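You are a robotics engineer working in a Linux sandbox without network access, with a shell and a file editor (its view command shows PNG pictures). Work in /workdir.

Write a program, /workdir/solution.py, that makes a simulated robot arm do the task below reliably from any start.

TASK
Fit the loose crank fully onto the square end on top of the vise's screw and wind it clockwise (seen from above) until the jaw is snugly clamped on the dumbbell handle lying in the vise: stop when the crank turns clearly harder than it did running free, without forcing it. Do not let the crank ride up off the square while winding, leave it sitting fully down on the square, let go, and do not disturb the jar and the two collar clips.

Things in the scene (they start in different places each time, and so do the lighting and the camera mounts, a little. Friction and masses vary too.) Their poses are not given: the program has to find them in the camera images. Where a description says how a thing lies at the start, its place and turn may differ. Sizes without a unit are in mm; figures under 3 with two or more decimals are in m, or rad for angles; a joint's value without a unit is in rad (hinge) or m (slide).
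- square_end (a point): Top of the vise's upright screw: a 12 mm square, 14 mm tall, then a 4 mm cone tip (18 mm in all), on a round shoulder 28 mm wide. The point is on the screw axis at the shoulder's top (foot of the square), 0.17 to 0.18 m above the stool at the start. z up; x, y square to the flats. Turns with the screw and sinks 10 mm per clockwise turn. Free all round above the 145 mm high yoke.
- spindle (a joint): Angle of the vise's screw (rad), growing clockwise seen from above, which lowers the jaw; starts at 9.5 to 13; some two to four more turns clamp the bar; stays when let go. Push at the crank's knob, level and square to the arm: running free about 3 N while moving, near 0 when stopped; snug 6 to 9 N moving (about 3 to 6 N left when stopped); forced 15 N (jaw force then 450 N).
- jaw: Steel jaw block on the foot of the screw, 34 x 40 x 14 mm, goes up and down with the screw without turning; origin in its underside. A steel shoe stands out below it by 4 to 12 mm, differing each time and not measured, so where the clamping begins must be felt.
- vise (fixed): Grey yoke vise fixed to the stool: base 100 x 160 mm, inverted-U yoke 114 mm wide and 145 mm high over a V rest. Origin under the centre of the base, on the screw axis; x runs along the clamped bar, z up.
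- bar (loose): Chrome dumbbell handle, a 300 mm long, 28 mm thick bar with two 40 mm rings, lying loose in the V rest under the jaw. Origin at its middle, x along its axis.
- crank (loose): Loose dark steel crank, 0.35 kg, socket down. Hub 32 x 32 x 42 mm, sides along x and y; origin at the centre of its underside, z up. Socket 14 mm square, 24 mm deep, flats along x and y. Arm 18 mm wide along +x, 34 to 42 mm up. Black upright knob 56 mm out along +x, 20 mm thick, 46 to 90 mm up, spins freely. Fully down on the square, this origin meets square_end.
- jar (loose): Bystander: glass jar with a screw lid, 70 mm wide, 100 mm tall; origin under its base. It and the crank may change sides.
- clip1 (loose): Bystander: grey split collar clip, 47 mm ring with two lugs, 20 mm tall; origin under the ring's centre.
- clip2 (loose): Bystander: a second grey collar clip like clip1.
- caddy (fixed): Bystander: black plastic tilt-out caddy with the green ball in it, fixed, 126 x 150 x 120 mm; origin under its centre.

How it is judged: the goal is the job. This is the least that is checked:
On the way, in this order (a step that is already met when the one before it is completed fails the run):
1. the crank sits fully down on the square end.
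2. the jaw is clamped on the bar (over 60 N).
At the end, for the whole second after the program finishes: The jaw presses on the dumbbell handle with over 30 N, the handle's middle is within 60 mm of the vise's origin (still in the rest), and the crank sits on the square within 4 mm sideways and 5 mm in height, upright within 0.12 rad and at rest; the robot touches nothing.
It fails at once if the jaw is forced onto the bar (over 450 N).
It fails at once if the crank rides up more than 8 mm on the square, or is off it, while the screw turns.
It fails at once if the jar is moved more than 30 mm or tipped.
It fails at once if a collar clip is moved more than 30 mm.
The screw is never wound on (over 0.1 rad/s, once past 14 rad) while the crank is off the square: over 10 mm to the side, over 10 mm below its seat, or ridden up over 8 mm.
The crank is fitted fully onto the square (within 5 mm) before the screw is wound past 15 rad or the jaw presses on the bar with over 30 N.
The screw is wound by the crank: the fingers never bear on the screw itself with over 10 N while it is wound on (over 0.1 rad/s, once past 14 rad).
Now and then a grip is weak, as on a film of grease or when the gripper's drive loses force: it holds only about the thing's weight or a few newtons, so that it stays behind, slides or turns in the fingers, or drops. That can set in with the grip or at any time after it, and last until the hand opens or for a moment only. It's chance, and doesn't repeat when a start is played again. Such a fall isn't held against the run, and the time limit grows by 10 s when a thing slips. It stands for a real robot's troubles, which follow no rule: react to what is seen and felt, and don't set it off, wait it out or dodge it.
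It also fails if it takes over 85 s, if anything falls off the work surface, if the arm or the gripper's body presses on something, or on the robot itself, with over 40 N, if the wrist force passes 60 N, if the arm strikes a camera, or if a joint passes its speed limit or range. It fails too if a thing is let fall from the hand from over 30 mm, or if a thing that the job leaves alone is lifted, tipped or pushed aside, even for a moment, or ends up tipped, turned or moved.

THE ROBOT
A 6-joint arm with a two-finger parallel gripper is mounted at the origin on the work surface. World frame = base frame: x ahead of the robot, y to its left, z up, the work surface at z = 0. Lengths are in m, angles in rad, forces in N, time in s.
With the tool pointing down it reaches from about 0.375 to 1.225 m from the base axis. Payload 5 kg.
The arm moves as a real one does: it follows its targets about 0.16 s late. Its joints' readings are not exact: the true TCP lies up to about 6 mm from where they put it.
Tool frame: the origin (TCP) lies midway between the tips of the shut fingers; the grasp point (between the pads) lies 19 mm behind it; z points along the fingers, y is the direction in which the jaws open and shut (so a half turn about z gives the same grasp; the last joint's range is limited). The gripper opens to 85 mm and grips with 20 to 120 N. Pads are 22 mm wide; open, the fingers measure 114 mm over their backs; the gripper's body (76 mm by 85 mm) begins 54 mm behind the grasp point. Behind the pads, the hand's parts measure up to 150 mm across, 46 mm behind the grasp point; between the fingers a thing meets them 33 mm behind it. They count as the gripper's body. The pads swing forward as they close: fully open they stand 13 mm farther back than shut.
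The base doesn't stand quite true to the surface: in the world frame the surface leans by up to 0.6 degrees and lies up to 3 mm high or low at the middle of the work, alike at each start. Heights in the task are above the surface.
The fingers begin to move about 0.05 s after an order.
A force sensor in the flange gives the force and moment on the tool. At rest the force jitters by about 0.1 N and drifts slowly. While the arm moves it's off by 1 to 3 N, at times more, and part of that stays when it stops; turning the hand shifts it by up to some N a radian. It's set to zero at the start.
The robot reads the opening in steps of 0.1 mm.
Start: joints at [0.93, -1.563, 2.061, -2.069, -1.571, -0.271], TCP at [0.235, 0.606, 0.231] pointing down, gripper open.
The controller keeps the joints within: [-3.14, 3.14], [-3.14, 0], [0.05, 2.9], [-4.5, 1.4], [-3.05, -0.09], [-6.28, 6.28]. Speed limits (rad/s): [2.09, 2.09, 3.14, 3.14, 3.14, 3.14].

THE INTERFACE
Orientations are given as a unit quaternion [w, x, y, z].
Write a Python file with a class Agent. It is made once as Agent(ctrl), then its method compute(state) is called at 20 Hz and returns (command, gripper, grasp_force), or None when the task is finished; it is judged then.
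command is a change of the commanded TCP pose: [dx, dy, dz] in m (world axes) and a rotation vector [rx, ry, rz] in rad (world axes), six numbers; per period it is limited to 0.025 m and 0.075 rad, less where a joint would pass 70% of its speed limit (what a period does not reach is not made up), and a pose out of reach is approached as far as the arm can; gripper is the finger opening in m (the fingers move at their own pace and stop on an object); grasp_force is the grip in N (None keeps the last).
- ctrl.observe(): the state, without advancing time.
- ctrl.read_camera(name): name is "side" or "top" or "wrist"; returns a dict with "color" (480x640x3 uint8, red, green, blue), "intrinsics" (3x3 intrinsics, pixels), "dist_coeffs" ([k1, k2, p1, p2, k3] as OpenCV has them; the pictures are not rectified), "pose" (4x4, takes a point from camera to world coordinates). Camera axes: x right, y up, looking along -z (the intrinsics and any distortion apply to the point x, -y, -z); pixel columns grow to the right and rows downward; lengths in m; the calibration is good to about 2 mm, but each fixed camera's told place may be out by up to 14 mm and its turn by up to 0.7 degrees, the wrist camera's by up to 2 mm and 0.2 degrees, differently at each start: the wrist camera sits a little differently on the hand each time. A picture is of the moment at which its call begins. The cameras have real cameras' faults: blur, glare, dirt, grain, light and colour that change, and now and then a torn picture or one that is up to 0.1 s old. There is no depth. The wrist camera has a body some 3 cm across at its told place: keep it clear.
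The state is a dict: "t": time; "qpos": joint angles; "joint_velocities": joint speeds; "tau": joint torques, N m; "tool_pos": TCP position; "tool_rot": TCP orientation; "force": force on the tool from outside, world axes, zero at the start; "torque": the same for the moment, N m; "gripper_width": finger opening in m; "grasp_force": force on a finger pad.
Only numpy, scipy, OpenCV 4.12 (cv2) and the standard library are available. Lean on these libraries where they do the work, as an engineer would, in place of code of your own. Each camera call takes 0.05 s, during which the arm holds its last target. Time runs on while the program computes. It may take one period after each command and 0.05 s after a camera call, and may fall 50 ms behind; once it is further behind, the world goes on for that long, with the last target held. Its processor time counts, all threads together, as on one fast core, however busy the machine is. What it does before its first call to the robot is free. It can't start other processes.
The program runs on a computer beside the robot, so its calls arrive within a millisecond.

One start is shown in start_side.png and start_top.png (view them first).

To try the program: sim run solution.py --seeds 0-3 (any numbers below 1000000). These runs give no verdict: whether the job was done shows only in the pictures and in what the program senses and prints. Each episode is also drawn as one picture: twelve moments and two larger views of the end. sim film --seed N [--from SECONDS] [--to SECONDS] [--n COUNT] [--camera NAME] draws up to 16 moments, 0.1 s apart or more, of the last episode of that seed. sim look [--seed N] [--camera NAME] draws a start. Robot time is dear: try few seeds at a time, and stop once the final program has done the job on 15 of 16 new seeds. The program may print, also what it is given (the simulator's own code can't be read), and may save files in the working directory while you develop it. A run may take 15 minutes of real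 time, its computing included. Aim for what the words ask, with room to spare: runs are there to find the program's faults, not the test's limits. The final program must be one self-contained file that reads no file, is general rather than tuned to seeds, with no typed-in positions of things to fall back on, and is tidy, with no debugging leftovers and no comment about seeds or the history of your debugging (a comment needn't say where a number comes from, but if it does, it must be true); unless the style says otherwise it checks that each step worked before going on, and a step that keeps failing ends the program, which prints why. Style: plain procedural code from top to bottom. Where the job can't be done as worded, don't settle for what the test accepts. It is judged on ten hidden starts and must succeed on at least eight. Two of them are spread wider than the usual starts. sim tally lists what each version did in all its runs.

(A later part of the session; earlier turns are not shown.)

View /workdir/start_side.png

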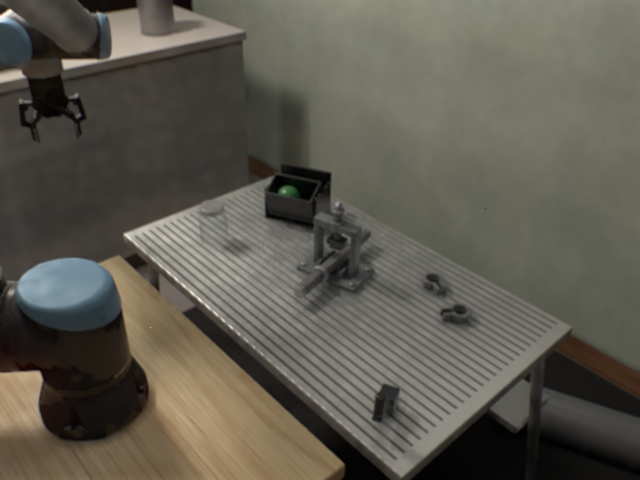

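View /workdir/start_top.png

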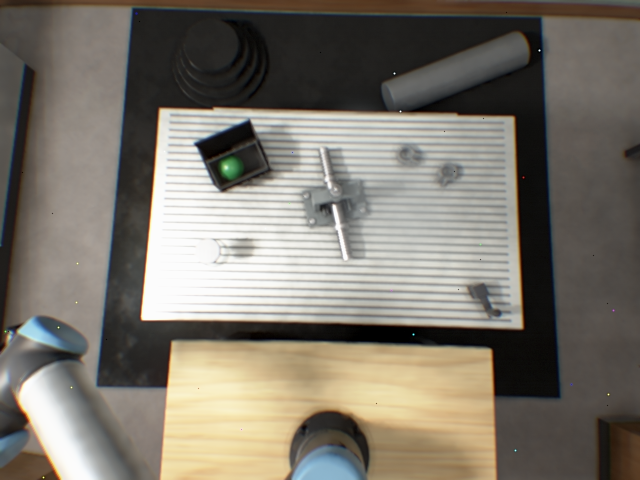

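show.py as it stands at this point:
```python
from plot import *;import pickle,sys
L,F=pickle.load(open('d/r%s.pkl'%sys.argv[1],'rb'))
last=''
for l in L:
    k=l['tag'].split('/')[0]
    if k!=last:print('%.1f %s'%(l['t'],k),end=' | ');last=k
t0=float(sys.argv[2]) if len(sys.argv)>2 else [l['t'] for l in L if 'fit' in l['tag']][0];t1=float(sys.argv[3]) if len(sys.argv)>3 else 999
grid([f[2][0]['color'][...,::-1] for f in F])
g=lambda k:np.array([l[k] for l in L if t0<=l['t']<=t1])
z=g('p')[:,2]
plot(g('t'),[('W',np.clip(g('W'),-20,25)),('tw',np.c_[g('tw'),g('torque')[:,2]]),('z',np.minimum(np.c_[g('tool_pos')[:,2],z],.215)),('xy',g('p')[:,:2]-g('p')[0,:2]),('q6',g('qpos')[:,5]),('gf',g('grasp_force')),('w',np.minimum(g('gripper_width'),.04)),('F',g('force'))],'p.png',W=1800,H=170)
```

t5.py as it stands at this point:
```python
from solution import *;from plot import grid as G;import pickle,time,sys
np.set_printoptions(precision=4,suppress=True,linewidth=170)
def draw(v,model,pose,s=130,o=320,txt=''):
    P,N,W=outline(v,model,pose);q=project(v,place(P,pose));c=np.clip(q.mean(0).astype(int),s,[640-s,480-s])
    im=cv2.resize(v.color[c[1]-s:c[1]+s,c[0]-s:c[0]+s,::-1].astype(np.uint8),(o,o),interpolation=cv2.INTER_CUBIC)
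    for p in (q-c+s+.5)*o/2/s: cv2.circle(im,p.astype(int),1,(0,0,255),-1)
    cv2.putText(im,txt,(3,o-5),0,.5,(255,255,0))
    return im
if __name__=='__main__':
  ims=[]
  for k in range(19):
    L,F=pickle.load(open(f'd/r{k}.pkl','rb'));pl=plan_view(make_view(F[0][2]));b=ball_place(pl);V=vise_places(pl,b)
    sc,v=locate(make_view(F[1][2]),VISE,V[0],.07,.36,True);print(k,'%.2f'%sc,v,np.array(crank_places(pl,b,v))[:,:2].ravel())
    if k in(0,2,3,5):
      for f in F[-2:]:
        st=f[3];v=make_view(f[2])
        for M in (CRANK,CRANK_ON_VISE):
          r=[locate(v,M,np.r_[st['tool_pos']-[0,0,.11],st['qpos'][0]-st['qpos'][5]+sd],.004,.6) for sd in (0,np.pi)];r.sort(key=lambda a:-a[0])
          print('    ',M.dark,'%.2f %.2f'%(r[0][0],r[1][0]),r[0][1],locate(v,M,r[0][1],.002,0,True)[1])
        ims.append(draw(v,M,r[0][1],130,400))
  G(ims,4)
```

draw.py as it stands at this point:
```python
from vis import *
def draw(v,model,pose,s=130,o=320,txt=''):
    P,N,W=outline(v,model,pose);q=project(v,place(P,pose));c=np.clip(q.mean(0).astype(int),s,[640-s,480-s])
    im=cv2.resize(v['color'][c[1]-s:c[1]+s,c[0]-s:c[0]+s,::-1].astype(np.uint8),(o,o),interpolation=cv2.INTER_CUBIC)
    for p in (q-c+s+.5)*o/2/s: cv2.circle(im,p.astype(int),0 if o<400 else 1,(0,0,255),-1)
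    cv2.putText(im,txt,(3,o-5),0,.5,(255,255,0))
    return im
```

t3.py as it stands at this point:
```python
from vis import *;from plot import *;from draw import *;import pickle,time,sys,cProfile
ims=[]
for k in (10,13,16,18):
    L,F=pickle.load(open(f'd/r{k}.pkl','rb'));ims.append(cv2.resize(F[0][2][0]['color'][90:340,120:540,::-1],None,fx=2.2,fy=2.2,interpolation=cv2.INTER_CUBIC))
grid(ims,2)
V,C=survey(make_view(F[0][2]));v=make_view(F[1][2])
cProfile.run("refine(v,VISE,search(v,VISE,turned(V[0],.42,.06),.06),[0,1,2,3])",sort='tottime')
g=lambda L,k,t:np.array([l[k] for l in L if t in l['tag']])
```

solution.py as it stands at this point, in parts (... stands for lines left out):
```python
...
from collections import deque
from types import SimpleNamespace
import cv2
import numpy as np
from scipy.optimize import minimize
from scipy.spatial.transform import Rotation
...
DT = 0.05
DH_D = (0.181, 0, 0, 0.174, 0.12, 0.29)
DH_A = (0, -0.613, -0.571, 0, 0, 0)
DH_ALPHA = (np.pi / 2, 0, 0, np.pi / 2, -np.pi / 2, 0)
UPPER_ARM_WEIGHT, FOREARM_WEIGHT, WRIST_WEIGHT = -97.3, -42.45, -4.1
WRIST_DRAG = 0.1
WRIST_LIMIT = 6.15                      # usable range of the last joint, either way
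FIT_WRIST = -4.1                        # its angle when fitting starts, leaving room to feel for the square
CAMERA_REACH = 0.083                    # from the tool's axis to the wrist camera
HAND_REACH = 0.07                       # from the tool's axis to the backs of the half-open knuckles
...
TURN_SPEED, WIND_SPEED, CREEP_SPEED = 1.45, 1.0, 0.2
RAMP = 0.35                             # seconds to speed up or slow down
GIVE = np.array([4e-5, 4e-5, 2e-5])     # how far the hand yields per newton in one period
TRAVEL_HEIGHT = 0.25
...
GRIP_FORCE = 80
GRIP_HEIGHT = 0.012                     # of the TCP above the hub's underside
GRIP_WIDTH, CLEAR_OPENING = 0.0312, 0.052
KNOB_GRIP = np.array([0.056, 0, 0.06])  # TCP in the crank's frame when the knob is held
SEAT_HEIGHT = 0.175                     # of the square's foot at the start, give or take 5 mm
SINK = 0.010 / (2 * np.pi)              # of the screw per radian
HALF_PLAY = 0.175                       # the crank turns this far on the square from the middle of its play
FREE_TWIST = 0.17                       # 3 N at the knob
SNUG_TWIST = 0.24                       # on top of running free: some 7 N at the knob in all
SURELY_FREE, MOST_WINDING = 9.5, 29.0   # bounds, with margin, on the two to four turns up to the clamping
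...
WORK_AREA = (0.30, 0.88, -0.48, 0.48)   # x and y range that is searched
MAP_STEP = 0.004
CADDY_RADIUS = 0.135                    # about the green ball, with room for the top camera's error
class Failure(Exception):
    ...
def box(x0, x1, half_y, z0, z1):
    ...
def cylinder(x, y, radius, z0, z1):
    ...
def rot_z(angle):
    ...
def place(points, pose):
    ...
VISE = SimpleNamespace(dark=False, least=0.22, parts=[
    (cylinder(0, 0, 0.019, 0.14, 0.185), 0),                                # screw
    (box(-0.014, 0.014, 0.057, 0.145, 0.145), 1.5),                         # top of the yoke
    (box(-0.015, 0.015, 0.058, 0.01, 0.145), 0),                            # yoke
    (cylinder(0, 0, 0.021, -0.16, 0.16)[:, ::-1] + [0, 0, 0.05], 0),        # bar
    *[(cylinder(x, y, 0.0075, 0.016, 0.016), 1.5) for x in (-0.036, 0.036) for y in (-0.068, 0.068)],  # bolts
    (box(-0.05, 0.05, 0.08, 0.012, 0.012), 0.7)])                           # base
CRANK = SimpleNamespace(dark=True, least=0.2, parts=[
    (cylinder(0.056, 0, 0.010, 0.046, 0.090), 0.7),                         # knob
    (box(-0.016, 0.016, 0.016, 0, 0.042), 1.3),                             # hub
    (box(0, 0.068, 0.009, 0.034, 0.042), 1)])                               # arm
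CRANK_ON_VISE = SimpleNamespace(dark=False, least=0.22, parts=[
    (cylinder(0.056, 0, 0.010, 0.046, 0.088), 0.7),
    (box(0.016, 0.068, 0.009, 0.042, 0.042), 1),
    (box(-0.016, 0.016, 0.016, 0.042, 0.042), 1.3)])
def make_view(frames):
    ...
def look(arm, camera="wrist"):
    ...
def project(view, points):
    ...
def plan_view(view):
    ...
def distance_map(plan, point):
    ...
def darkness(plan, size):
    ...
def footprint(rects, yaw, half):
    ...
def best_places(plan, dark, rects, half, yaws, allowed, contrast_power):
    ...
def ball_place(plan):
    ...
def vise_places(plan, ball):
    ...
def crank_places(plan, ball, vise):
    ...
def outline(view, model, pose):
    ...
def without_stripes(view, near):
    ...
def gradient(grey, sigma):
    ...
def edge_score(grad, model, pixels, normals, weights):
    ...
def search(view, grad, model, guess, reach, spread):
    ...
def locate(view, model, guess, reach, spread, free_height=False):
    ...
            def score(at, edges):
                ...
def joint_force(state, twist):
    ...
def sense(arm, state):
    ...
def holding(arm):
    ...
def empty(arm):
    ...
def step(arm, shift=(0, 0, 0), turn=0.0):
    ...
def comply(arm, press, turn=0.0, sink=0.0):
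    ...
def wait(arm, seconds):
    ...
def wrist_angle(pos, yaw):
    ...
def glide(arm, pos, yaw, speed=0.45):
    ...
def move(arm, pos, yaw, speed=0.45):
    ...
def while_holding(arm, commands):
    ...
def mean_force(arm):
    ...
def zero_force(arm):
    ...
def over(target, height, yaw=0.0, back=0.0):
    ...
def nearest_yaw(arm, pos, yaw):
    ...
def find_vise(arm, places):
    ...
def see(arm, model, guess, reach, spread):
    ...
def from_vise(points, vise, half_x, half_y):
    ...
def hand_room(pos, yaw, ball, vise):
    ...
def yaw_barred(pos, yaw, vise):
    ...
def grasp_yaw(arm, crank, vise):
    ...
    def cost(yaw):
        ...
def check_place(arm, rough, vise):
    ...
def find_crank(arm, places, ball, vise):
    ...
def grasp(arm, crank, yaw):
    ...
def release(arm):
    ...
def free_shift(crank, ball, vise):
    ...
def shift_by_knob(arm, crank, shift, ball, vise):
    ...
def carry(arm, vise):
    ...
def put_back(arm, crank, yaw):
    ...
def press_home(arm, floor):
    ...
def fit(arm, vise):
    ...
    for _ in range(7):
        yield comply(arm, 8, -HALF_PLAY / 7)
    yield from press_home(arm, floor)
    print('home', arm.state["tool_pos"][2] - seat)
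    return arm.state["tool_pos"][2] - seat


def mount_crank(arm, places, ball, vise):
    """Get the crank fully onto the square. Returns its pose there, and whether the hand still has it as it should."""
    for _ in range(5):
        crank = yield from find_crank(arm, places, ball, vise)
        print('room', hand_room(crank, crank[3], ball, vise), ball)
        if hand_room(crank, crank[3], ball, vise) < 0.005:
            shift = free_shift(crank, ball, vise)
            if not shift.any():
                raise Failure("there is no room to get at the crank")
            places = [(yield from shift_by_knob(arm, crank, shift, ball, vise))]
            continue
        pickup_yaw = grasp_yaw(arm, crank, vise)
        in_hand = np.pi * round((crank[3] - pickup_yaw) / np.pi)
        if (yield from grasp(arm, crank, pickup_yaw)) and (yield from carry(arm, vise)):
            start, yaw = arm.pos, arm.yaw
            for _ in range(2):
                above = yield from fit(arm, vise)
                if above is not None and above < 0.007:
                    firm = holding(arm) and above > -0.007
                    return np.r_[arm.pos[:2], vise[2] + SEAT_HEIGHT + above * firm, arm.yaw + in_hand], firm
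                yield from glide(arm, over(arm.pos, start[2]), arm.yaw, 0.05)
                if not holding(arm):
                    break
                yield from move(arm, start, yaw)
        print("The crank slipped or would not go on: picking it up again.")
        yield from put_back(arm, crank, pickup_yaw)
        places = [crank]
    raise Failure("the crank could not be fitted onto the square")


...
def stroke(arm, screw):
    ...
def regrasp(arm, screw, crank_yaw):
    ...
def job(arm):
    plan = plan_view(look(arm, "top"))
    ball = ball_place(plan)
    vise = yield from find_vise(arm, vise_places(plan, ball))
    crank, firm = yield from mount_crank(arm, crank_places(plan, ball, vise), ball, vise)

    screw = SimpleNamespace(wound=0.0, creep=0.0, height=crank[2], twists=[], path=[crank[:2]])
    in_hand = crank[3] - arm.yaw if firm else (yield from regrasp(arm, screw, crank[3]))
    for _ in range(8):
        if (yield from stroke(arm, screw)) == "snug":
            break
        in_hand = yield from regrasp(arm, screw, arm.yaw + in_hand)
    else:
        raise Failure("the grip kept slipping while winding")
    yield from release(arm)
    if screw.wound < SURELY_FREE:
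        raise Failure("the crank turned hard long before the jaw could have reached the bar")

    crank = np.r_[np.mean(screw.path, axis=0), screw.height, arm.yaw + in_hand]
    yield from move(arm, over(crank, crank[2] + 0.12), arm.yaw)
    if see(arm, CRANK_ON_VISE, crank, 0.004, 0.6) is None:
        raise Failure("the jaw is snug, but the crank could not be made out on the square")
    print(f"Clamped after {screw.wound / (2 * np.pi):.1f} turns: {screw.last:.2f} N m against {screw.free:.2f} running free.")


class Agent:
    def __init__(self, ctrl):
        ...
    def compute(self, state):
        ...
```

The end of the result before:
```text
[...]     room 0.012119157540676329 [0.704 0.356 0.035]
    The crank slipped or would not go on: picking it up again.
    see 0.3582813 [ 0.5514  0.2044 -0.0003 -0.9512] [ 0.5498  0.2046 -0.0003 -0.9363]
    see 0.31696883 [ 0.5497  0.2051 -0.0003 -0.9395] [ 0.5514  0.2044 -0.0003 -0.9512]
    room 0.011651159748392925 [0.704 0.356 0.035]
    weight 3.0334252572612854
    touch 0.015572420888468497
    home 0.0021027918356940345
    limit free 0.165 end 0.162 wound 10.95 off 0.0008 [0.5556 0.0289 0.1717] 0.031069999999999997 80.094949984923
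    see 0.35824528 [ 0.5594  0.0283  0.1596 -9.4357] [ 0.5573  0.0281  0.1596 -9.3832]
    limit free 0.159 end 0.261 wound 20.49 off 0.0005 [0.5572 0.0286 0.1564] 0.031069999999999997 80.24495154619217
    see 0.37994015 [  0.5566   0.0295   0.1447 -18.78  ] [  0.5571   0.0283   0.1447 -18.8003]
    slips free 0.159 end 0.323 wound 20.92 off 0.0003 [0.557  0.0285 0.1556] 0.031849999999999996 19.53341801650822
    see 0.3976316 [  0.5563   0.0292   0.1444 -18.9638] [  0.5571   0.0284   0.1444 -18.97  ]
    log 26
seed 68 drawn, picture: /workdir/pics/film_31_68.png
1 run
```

```bash
cd /workdir; cat > tl.py <<'E'
import pickle,sys
for k in sys.argv[1:]:
  L,F=pickle.load(open('d/r%s.pkl'%k,'rb'));last=''
  for l in L:
    p=l['tag'].split('/');k='/'.join(p[:2]) if p[0] in('mount_crank','regrasp') else p[0]
    if k!=last:print('%.1f %s'%(l['t'],k.replace('mount_crank/','')),end=' | ');last=k
  print('\n')
E
python3 tl.py 26 25; python3 show.py 23 0 >/dev/null
```

View /workdir/m.png

```text
0.0 find_vise | 5.6 find_crank | 8.5 shift_by_knob | 15.4 find_crank | 18.4 grasp | 20.4 put_back | 22.3 find_crank | 24.3 grasp | 26.4 carry | 30.7 fit | 38.2 stroke | 47.3 regrasp/release | 48.4 regrasp/move | 55.6 regrasp/grasp | 57.5 regrasp/press_home | 57.9 stroke | 68.5 regrasp/release | 69.6 regrasp/move | 74.7 regrasp/grasp | 76.6 regrasp/press_home | 77.1 stroke | 78.8 regrasp/release | 79.9 regrasp/move | 80.6 regrasp/grasp | 82.5 regrasp/press_home | 83.0 stroke | 

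0.0 find_vise | 5.4 find_crank | 15.0 shift_by_knob | 22.3 find_crank | 26.2 shift_by_knob | 32.0 find_crank | 34.5 grasp | 36.5 carry | 40.6 fit | 46.3 stroke | 55.0 regrasp/release | 56.1 regrasp/move | 63.3 regrasp/grasp | 65.2 regrasp/press_home | 65.6 stroke | 73.4 release | 74.5 move | 75.2  |
```

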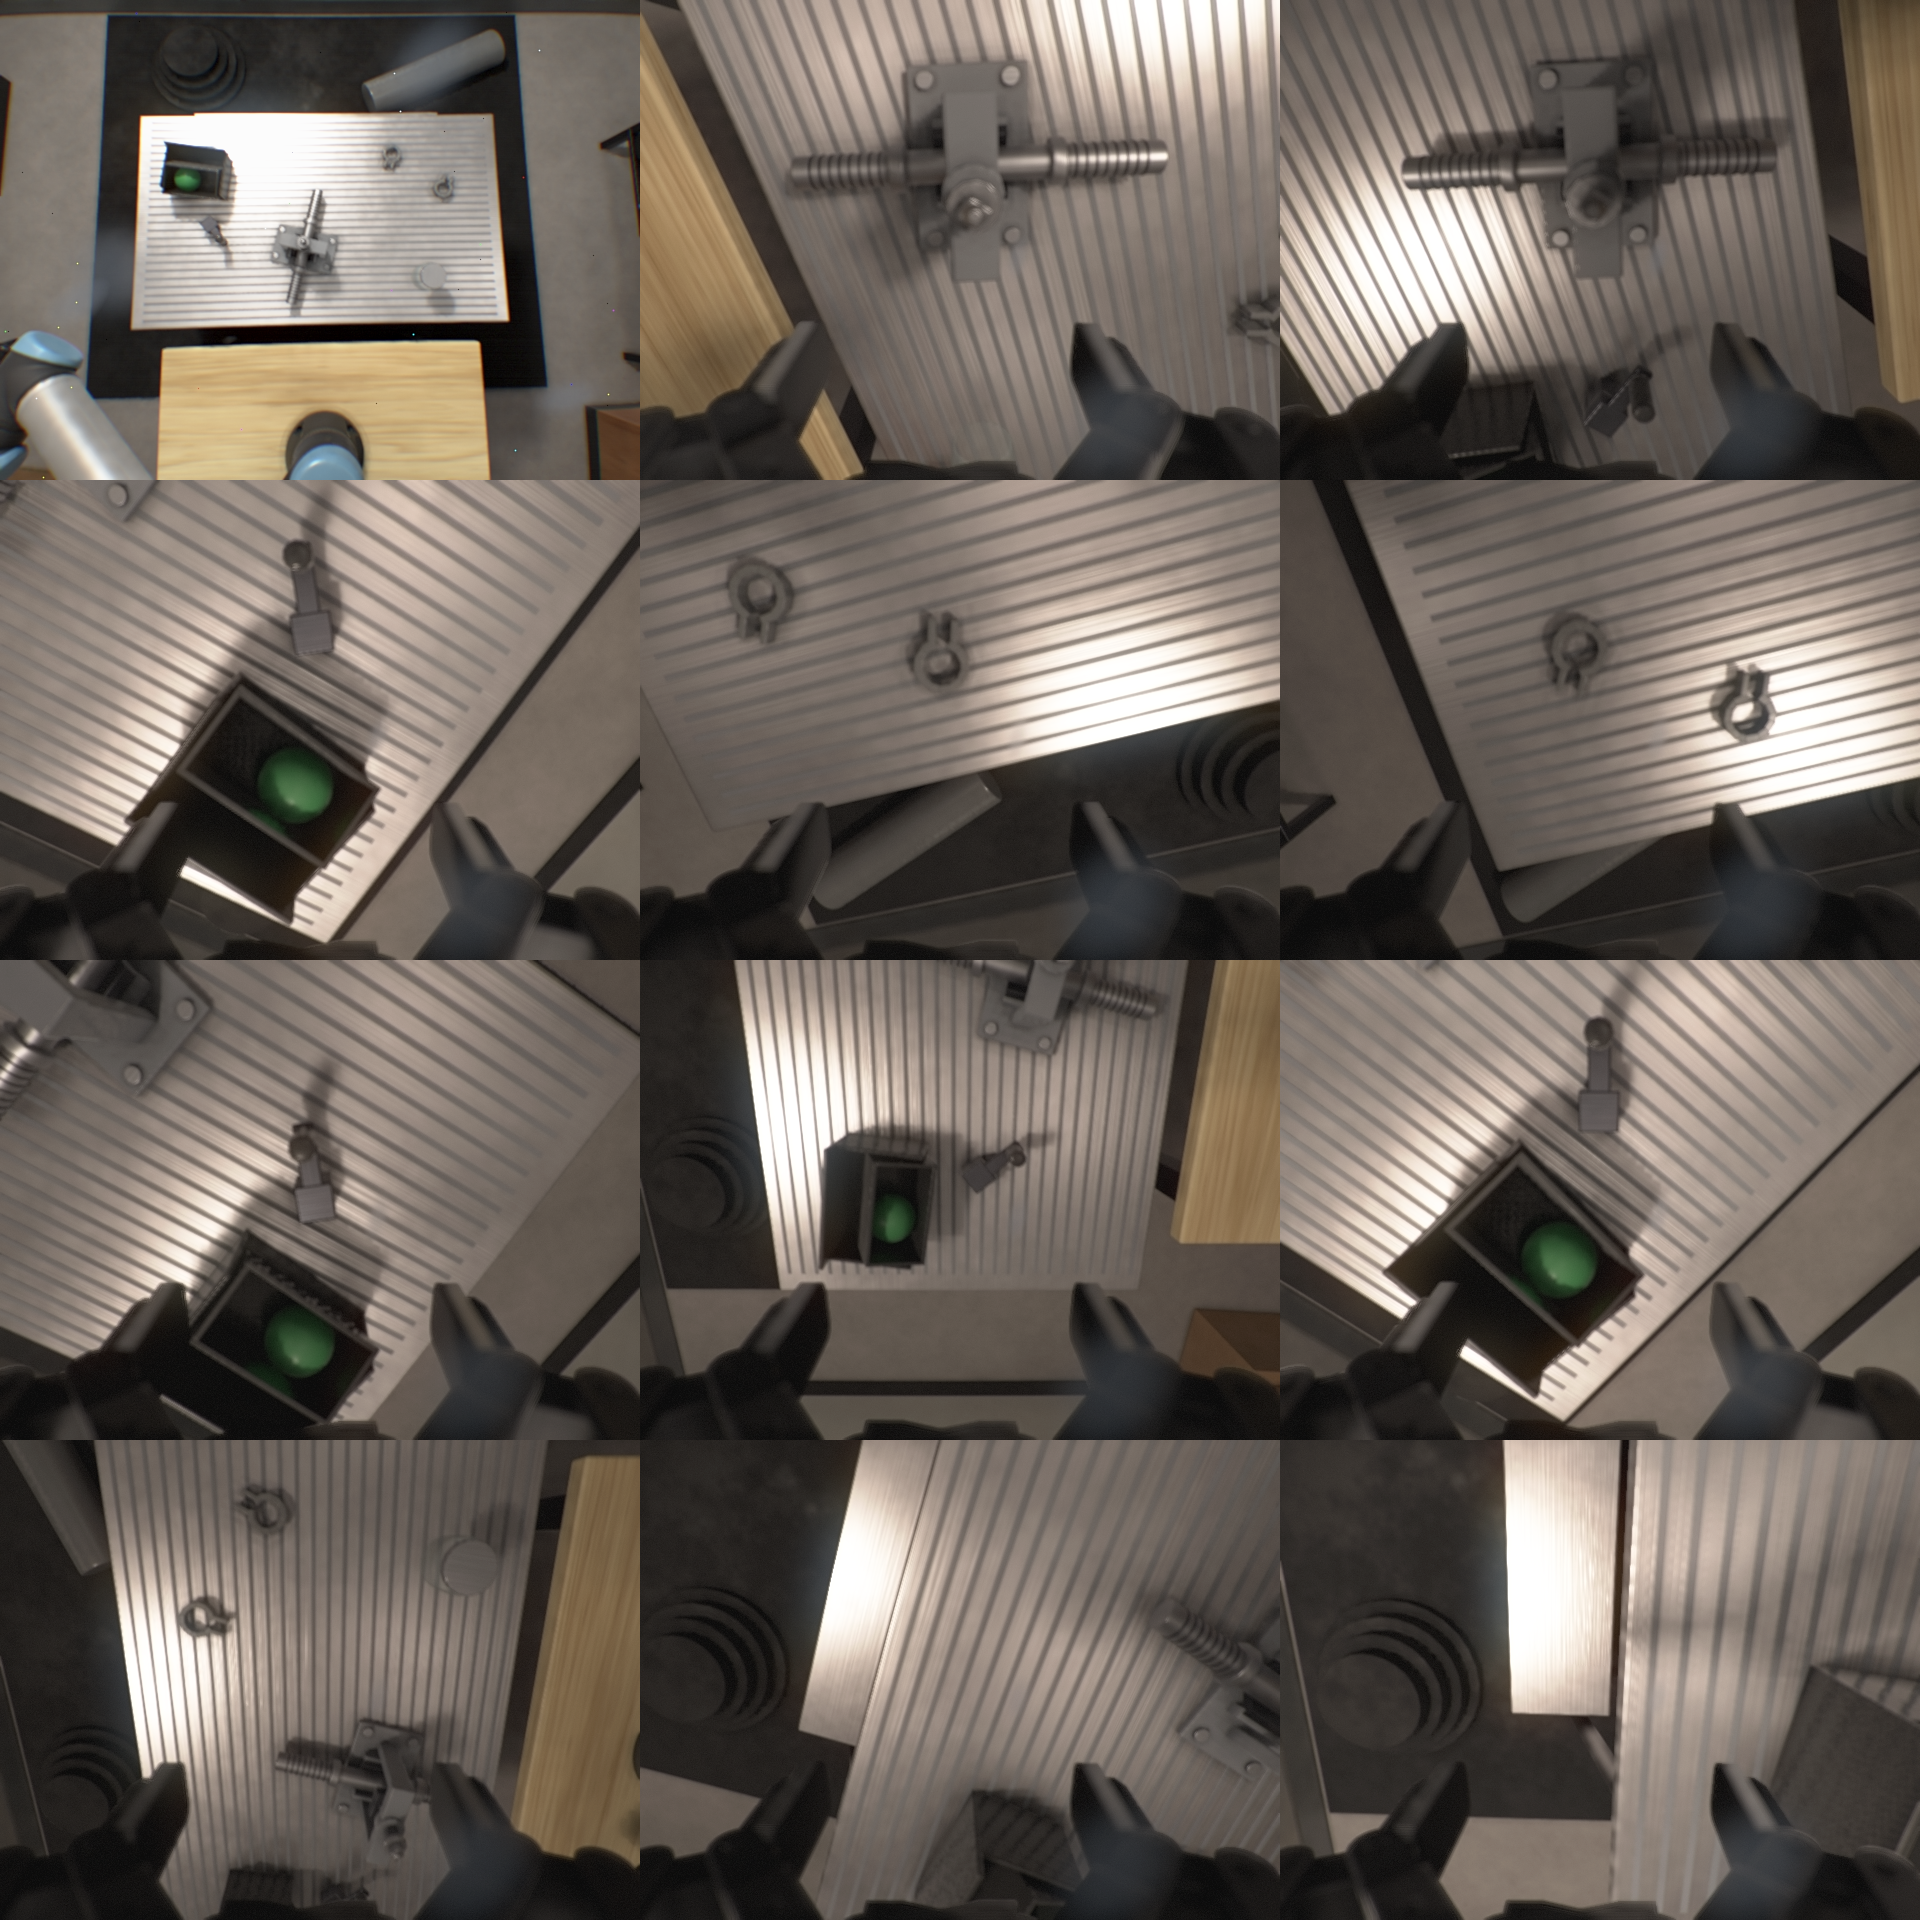

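```bash
cd /workdir; cat > t7.py <<'E'
import solution as S;from solution import *;from t5 import draw,G;import pickle,time,sys
from multiprocessing import Pool
np.set_printoptions(precision=3,suppress=True,linewidth=170)
data=[]
for k in range(27):
    L,F=pickle.load(open(f'd/r{k}.pkl','rb'))
    for i,f in enumerate(F):
        st=f[3]
        if i>=3 and st['gripper_width']>.08 and .23<st['tool_pos'][2]<.26:
            y=st['qpos'][0]-st['qpos'][5];data.append((k,i,f[2],np.r_[(st['tool_pos']+rot_z(y)@[.04,0,0])[:2],0,y]))
def mk(neg,sat):
    def edge_score(grad, model, pixels, normals, weights):
        g = cv2.remap(grad, pixels, None, cv2.INTER_LINEAR)
        across = g[..., 0] * normals[:, 0] + g[..., 1] * normals[:, 1]
        along = g[..., 0] * normals[:, 1] - g[..., 1] * normals[:, 0]
        st = np.maximum(np.maximum(across,-neg*across) - abs(along), 0)
        support = st / (st + sat) @ weights
        return (np.sqrt(support * weights.sum(0)).sum(-1) / weights.sum()) ** 2
    return edge_score
TOP=SimpleNamespace(dark=False,parts=CRANK_ON_VISE.parts)
V=[(CRANK,0,.08),(CRANK,0,.03),(CRANK,.6,.03),(TOP,0,.03),(TOP,.6,.03),(TOP,1,.03)]
def run(d):
    v=make_view(d[2]);r=[]
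    for M,n,s in V:
        S.edge_score=mk(n,s);r.append(locate(v,M,d[3],.07,np.pi))
    return r
if __name__=='__main__':
  R=Pool(4).map(run,data);ims=[]
  for d,r in zip(data,R):
    ref=r[4][1];print(d[0],d[1],' '.join('%.2f%s'%(s,' ' if np.hypot(*(p-ref)[:2])<.003 else '*') for s,p in r));ims.append(draw(make_view(d[2]),TOP,ref,80,200,'%d %d'%d[:2]))
  G(ims,9)
E
OMP_NUM_THREADS=1 python3 t7.py
```

View /workdir/m.png

```text
0 3 0.46  0.67  0.67  0.56  0.56  0.57 
1 3 0.44  0.65  0.65  0.55  0.56  0.58 
2 3 0.35  0.53  0.53  0.45  0.46  0.48 
3 3 0.41  0.61  0.60  0.50  0.53  0.54 
4 3 0.42  0.60  0.60  0.61  0.63  0.63 
4 4 0.42  0.60  0.60  0.61  0.62  0.63 
4 5 0.11* 0.21* 0.21* 0.17  0.20  0.21*
4 6 0.08* 0.17* 0.15* 0.14* 0.18  0.22 
4 7 0.45  0.62  0.62  0.57  0.59  0.60 
5 3 0.47  0.68  0.68  0.59  0.61  0.61 
6 3 0.35  0.56  0.56  0.48  0.49  0.51 
7 3 0.39  0.58  0.58  0.50  0.50  0.50 
8 3 0.37  0.57  0.57  0.44  0.46  0.46 
9 3 0.47  0.67  0.67  0.55  0.55  0.55 
10 3 0.11* 0.21* 0.24* 0.16* 0.19  0.24 
11 3 0.43  0.64  0.64  0.54  0.54  0.54 
12 3 0.38  0.56  0.56  0.49  0.51  0.53 
13 3 0.12* 0.22* 0.26  0.15* 0.22  0.27 
14 3 0.41  0.59  0.59  0.50  0.52  0.54 
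15 3 0.29  0.47  0.49  0.45  0.46  0.46 
16 3 0.12* 0.23* 0.20* 0.19  0.22  0.26*
17 3 0.33  0.48  0.48  0.42  0.42  0.43 
18 3 0.42  0.61  0.61  0.51  0.53  0.53 
19 3 0.44  0.65  0.65  0.55  0.56  0.59 
20 3 0.35  0.56  0.56  0.48  0.49  0.51 
21 3 0.44  0.62  0.62  0.57  0.59  0.60 
21 5 0.47  0.68  0.68  0.58  0.59  0.60 
22 3 0.32  0.51  0.51  0.43  0.45  0.46 
23 3 0.19* 0.27* 0.27* 0.25* 0.29  0.33*
23 4 0.14  0.26  0.27  0.17* 0.24  0.27 
23 5 0.09* 0.17* 0.23* 0.18* 0.21  0.25*
23 6 0.18  0.30  0.29  0.22  0.27  0.30*
23 8 0.18* 0.30* 0.31* 0.24  0.28  0.33*
23 10 0.10* 0.08* 0.17  0.10* 0.14  0.17 
24 3 0.33  0.51  0.51  0.43  0.46  0.47 
24 5 0.45  0.68  0.68  0.53  0.53  0.53 
25 3 0.11* 0.20* 0.26* 0.16* 0.18  0.23*
25 4 0.11* 0.20* 0.20* 0.14* 0.18  0.20 
25 5 0.12* 0.21* 0.28* 0.17* 0.21  0.27 
25 6 0.28  0.41  0.44  0.38  0.42  0.46 
25 8 0.42  0.62  0.62  0.49  0.53  0.55 
25 10 0.43  0.63  0.63  0.49  0.53  0.55 
26 3 0.42  0.61  0.61  0.51  0.52  0.52 
26 5 0.33  0.51  0.52  0.44  0.44  0.45 
26 7 0.36  0.55  0.55  0.46  0.46  0.46
```

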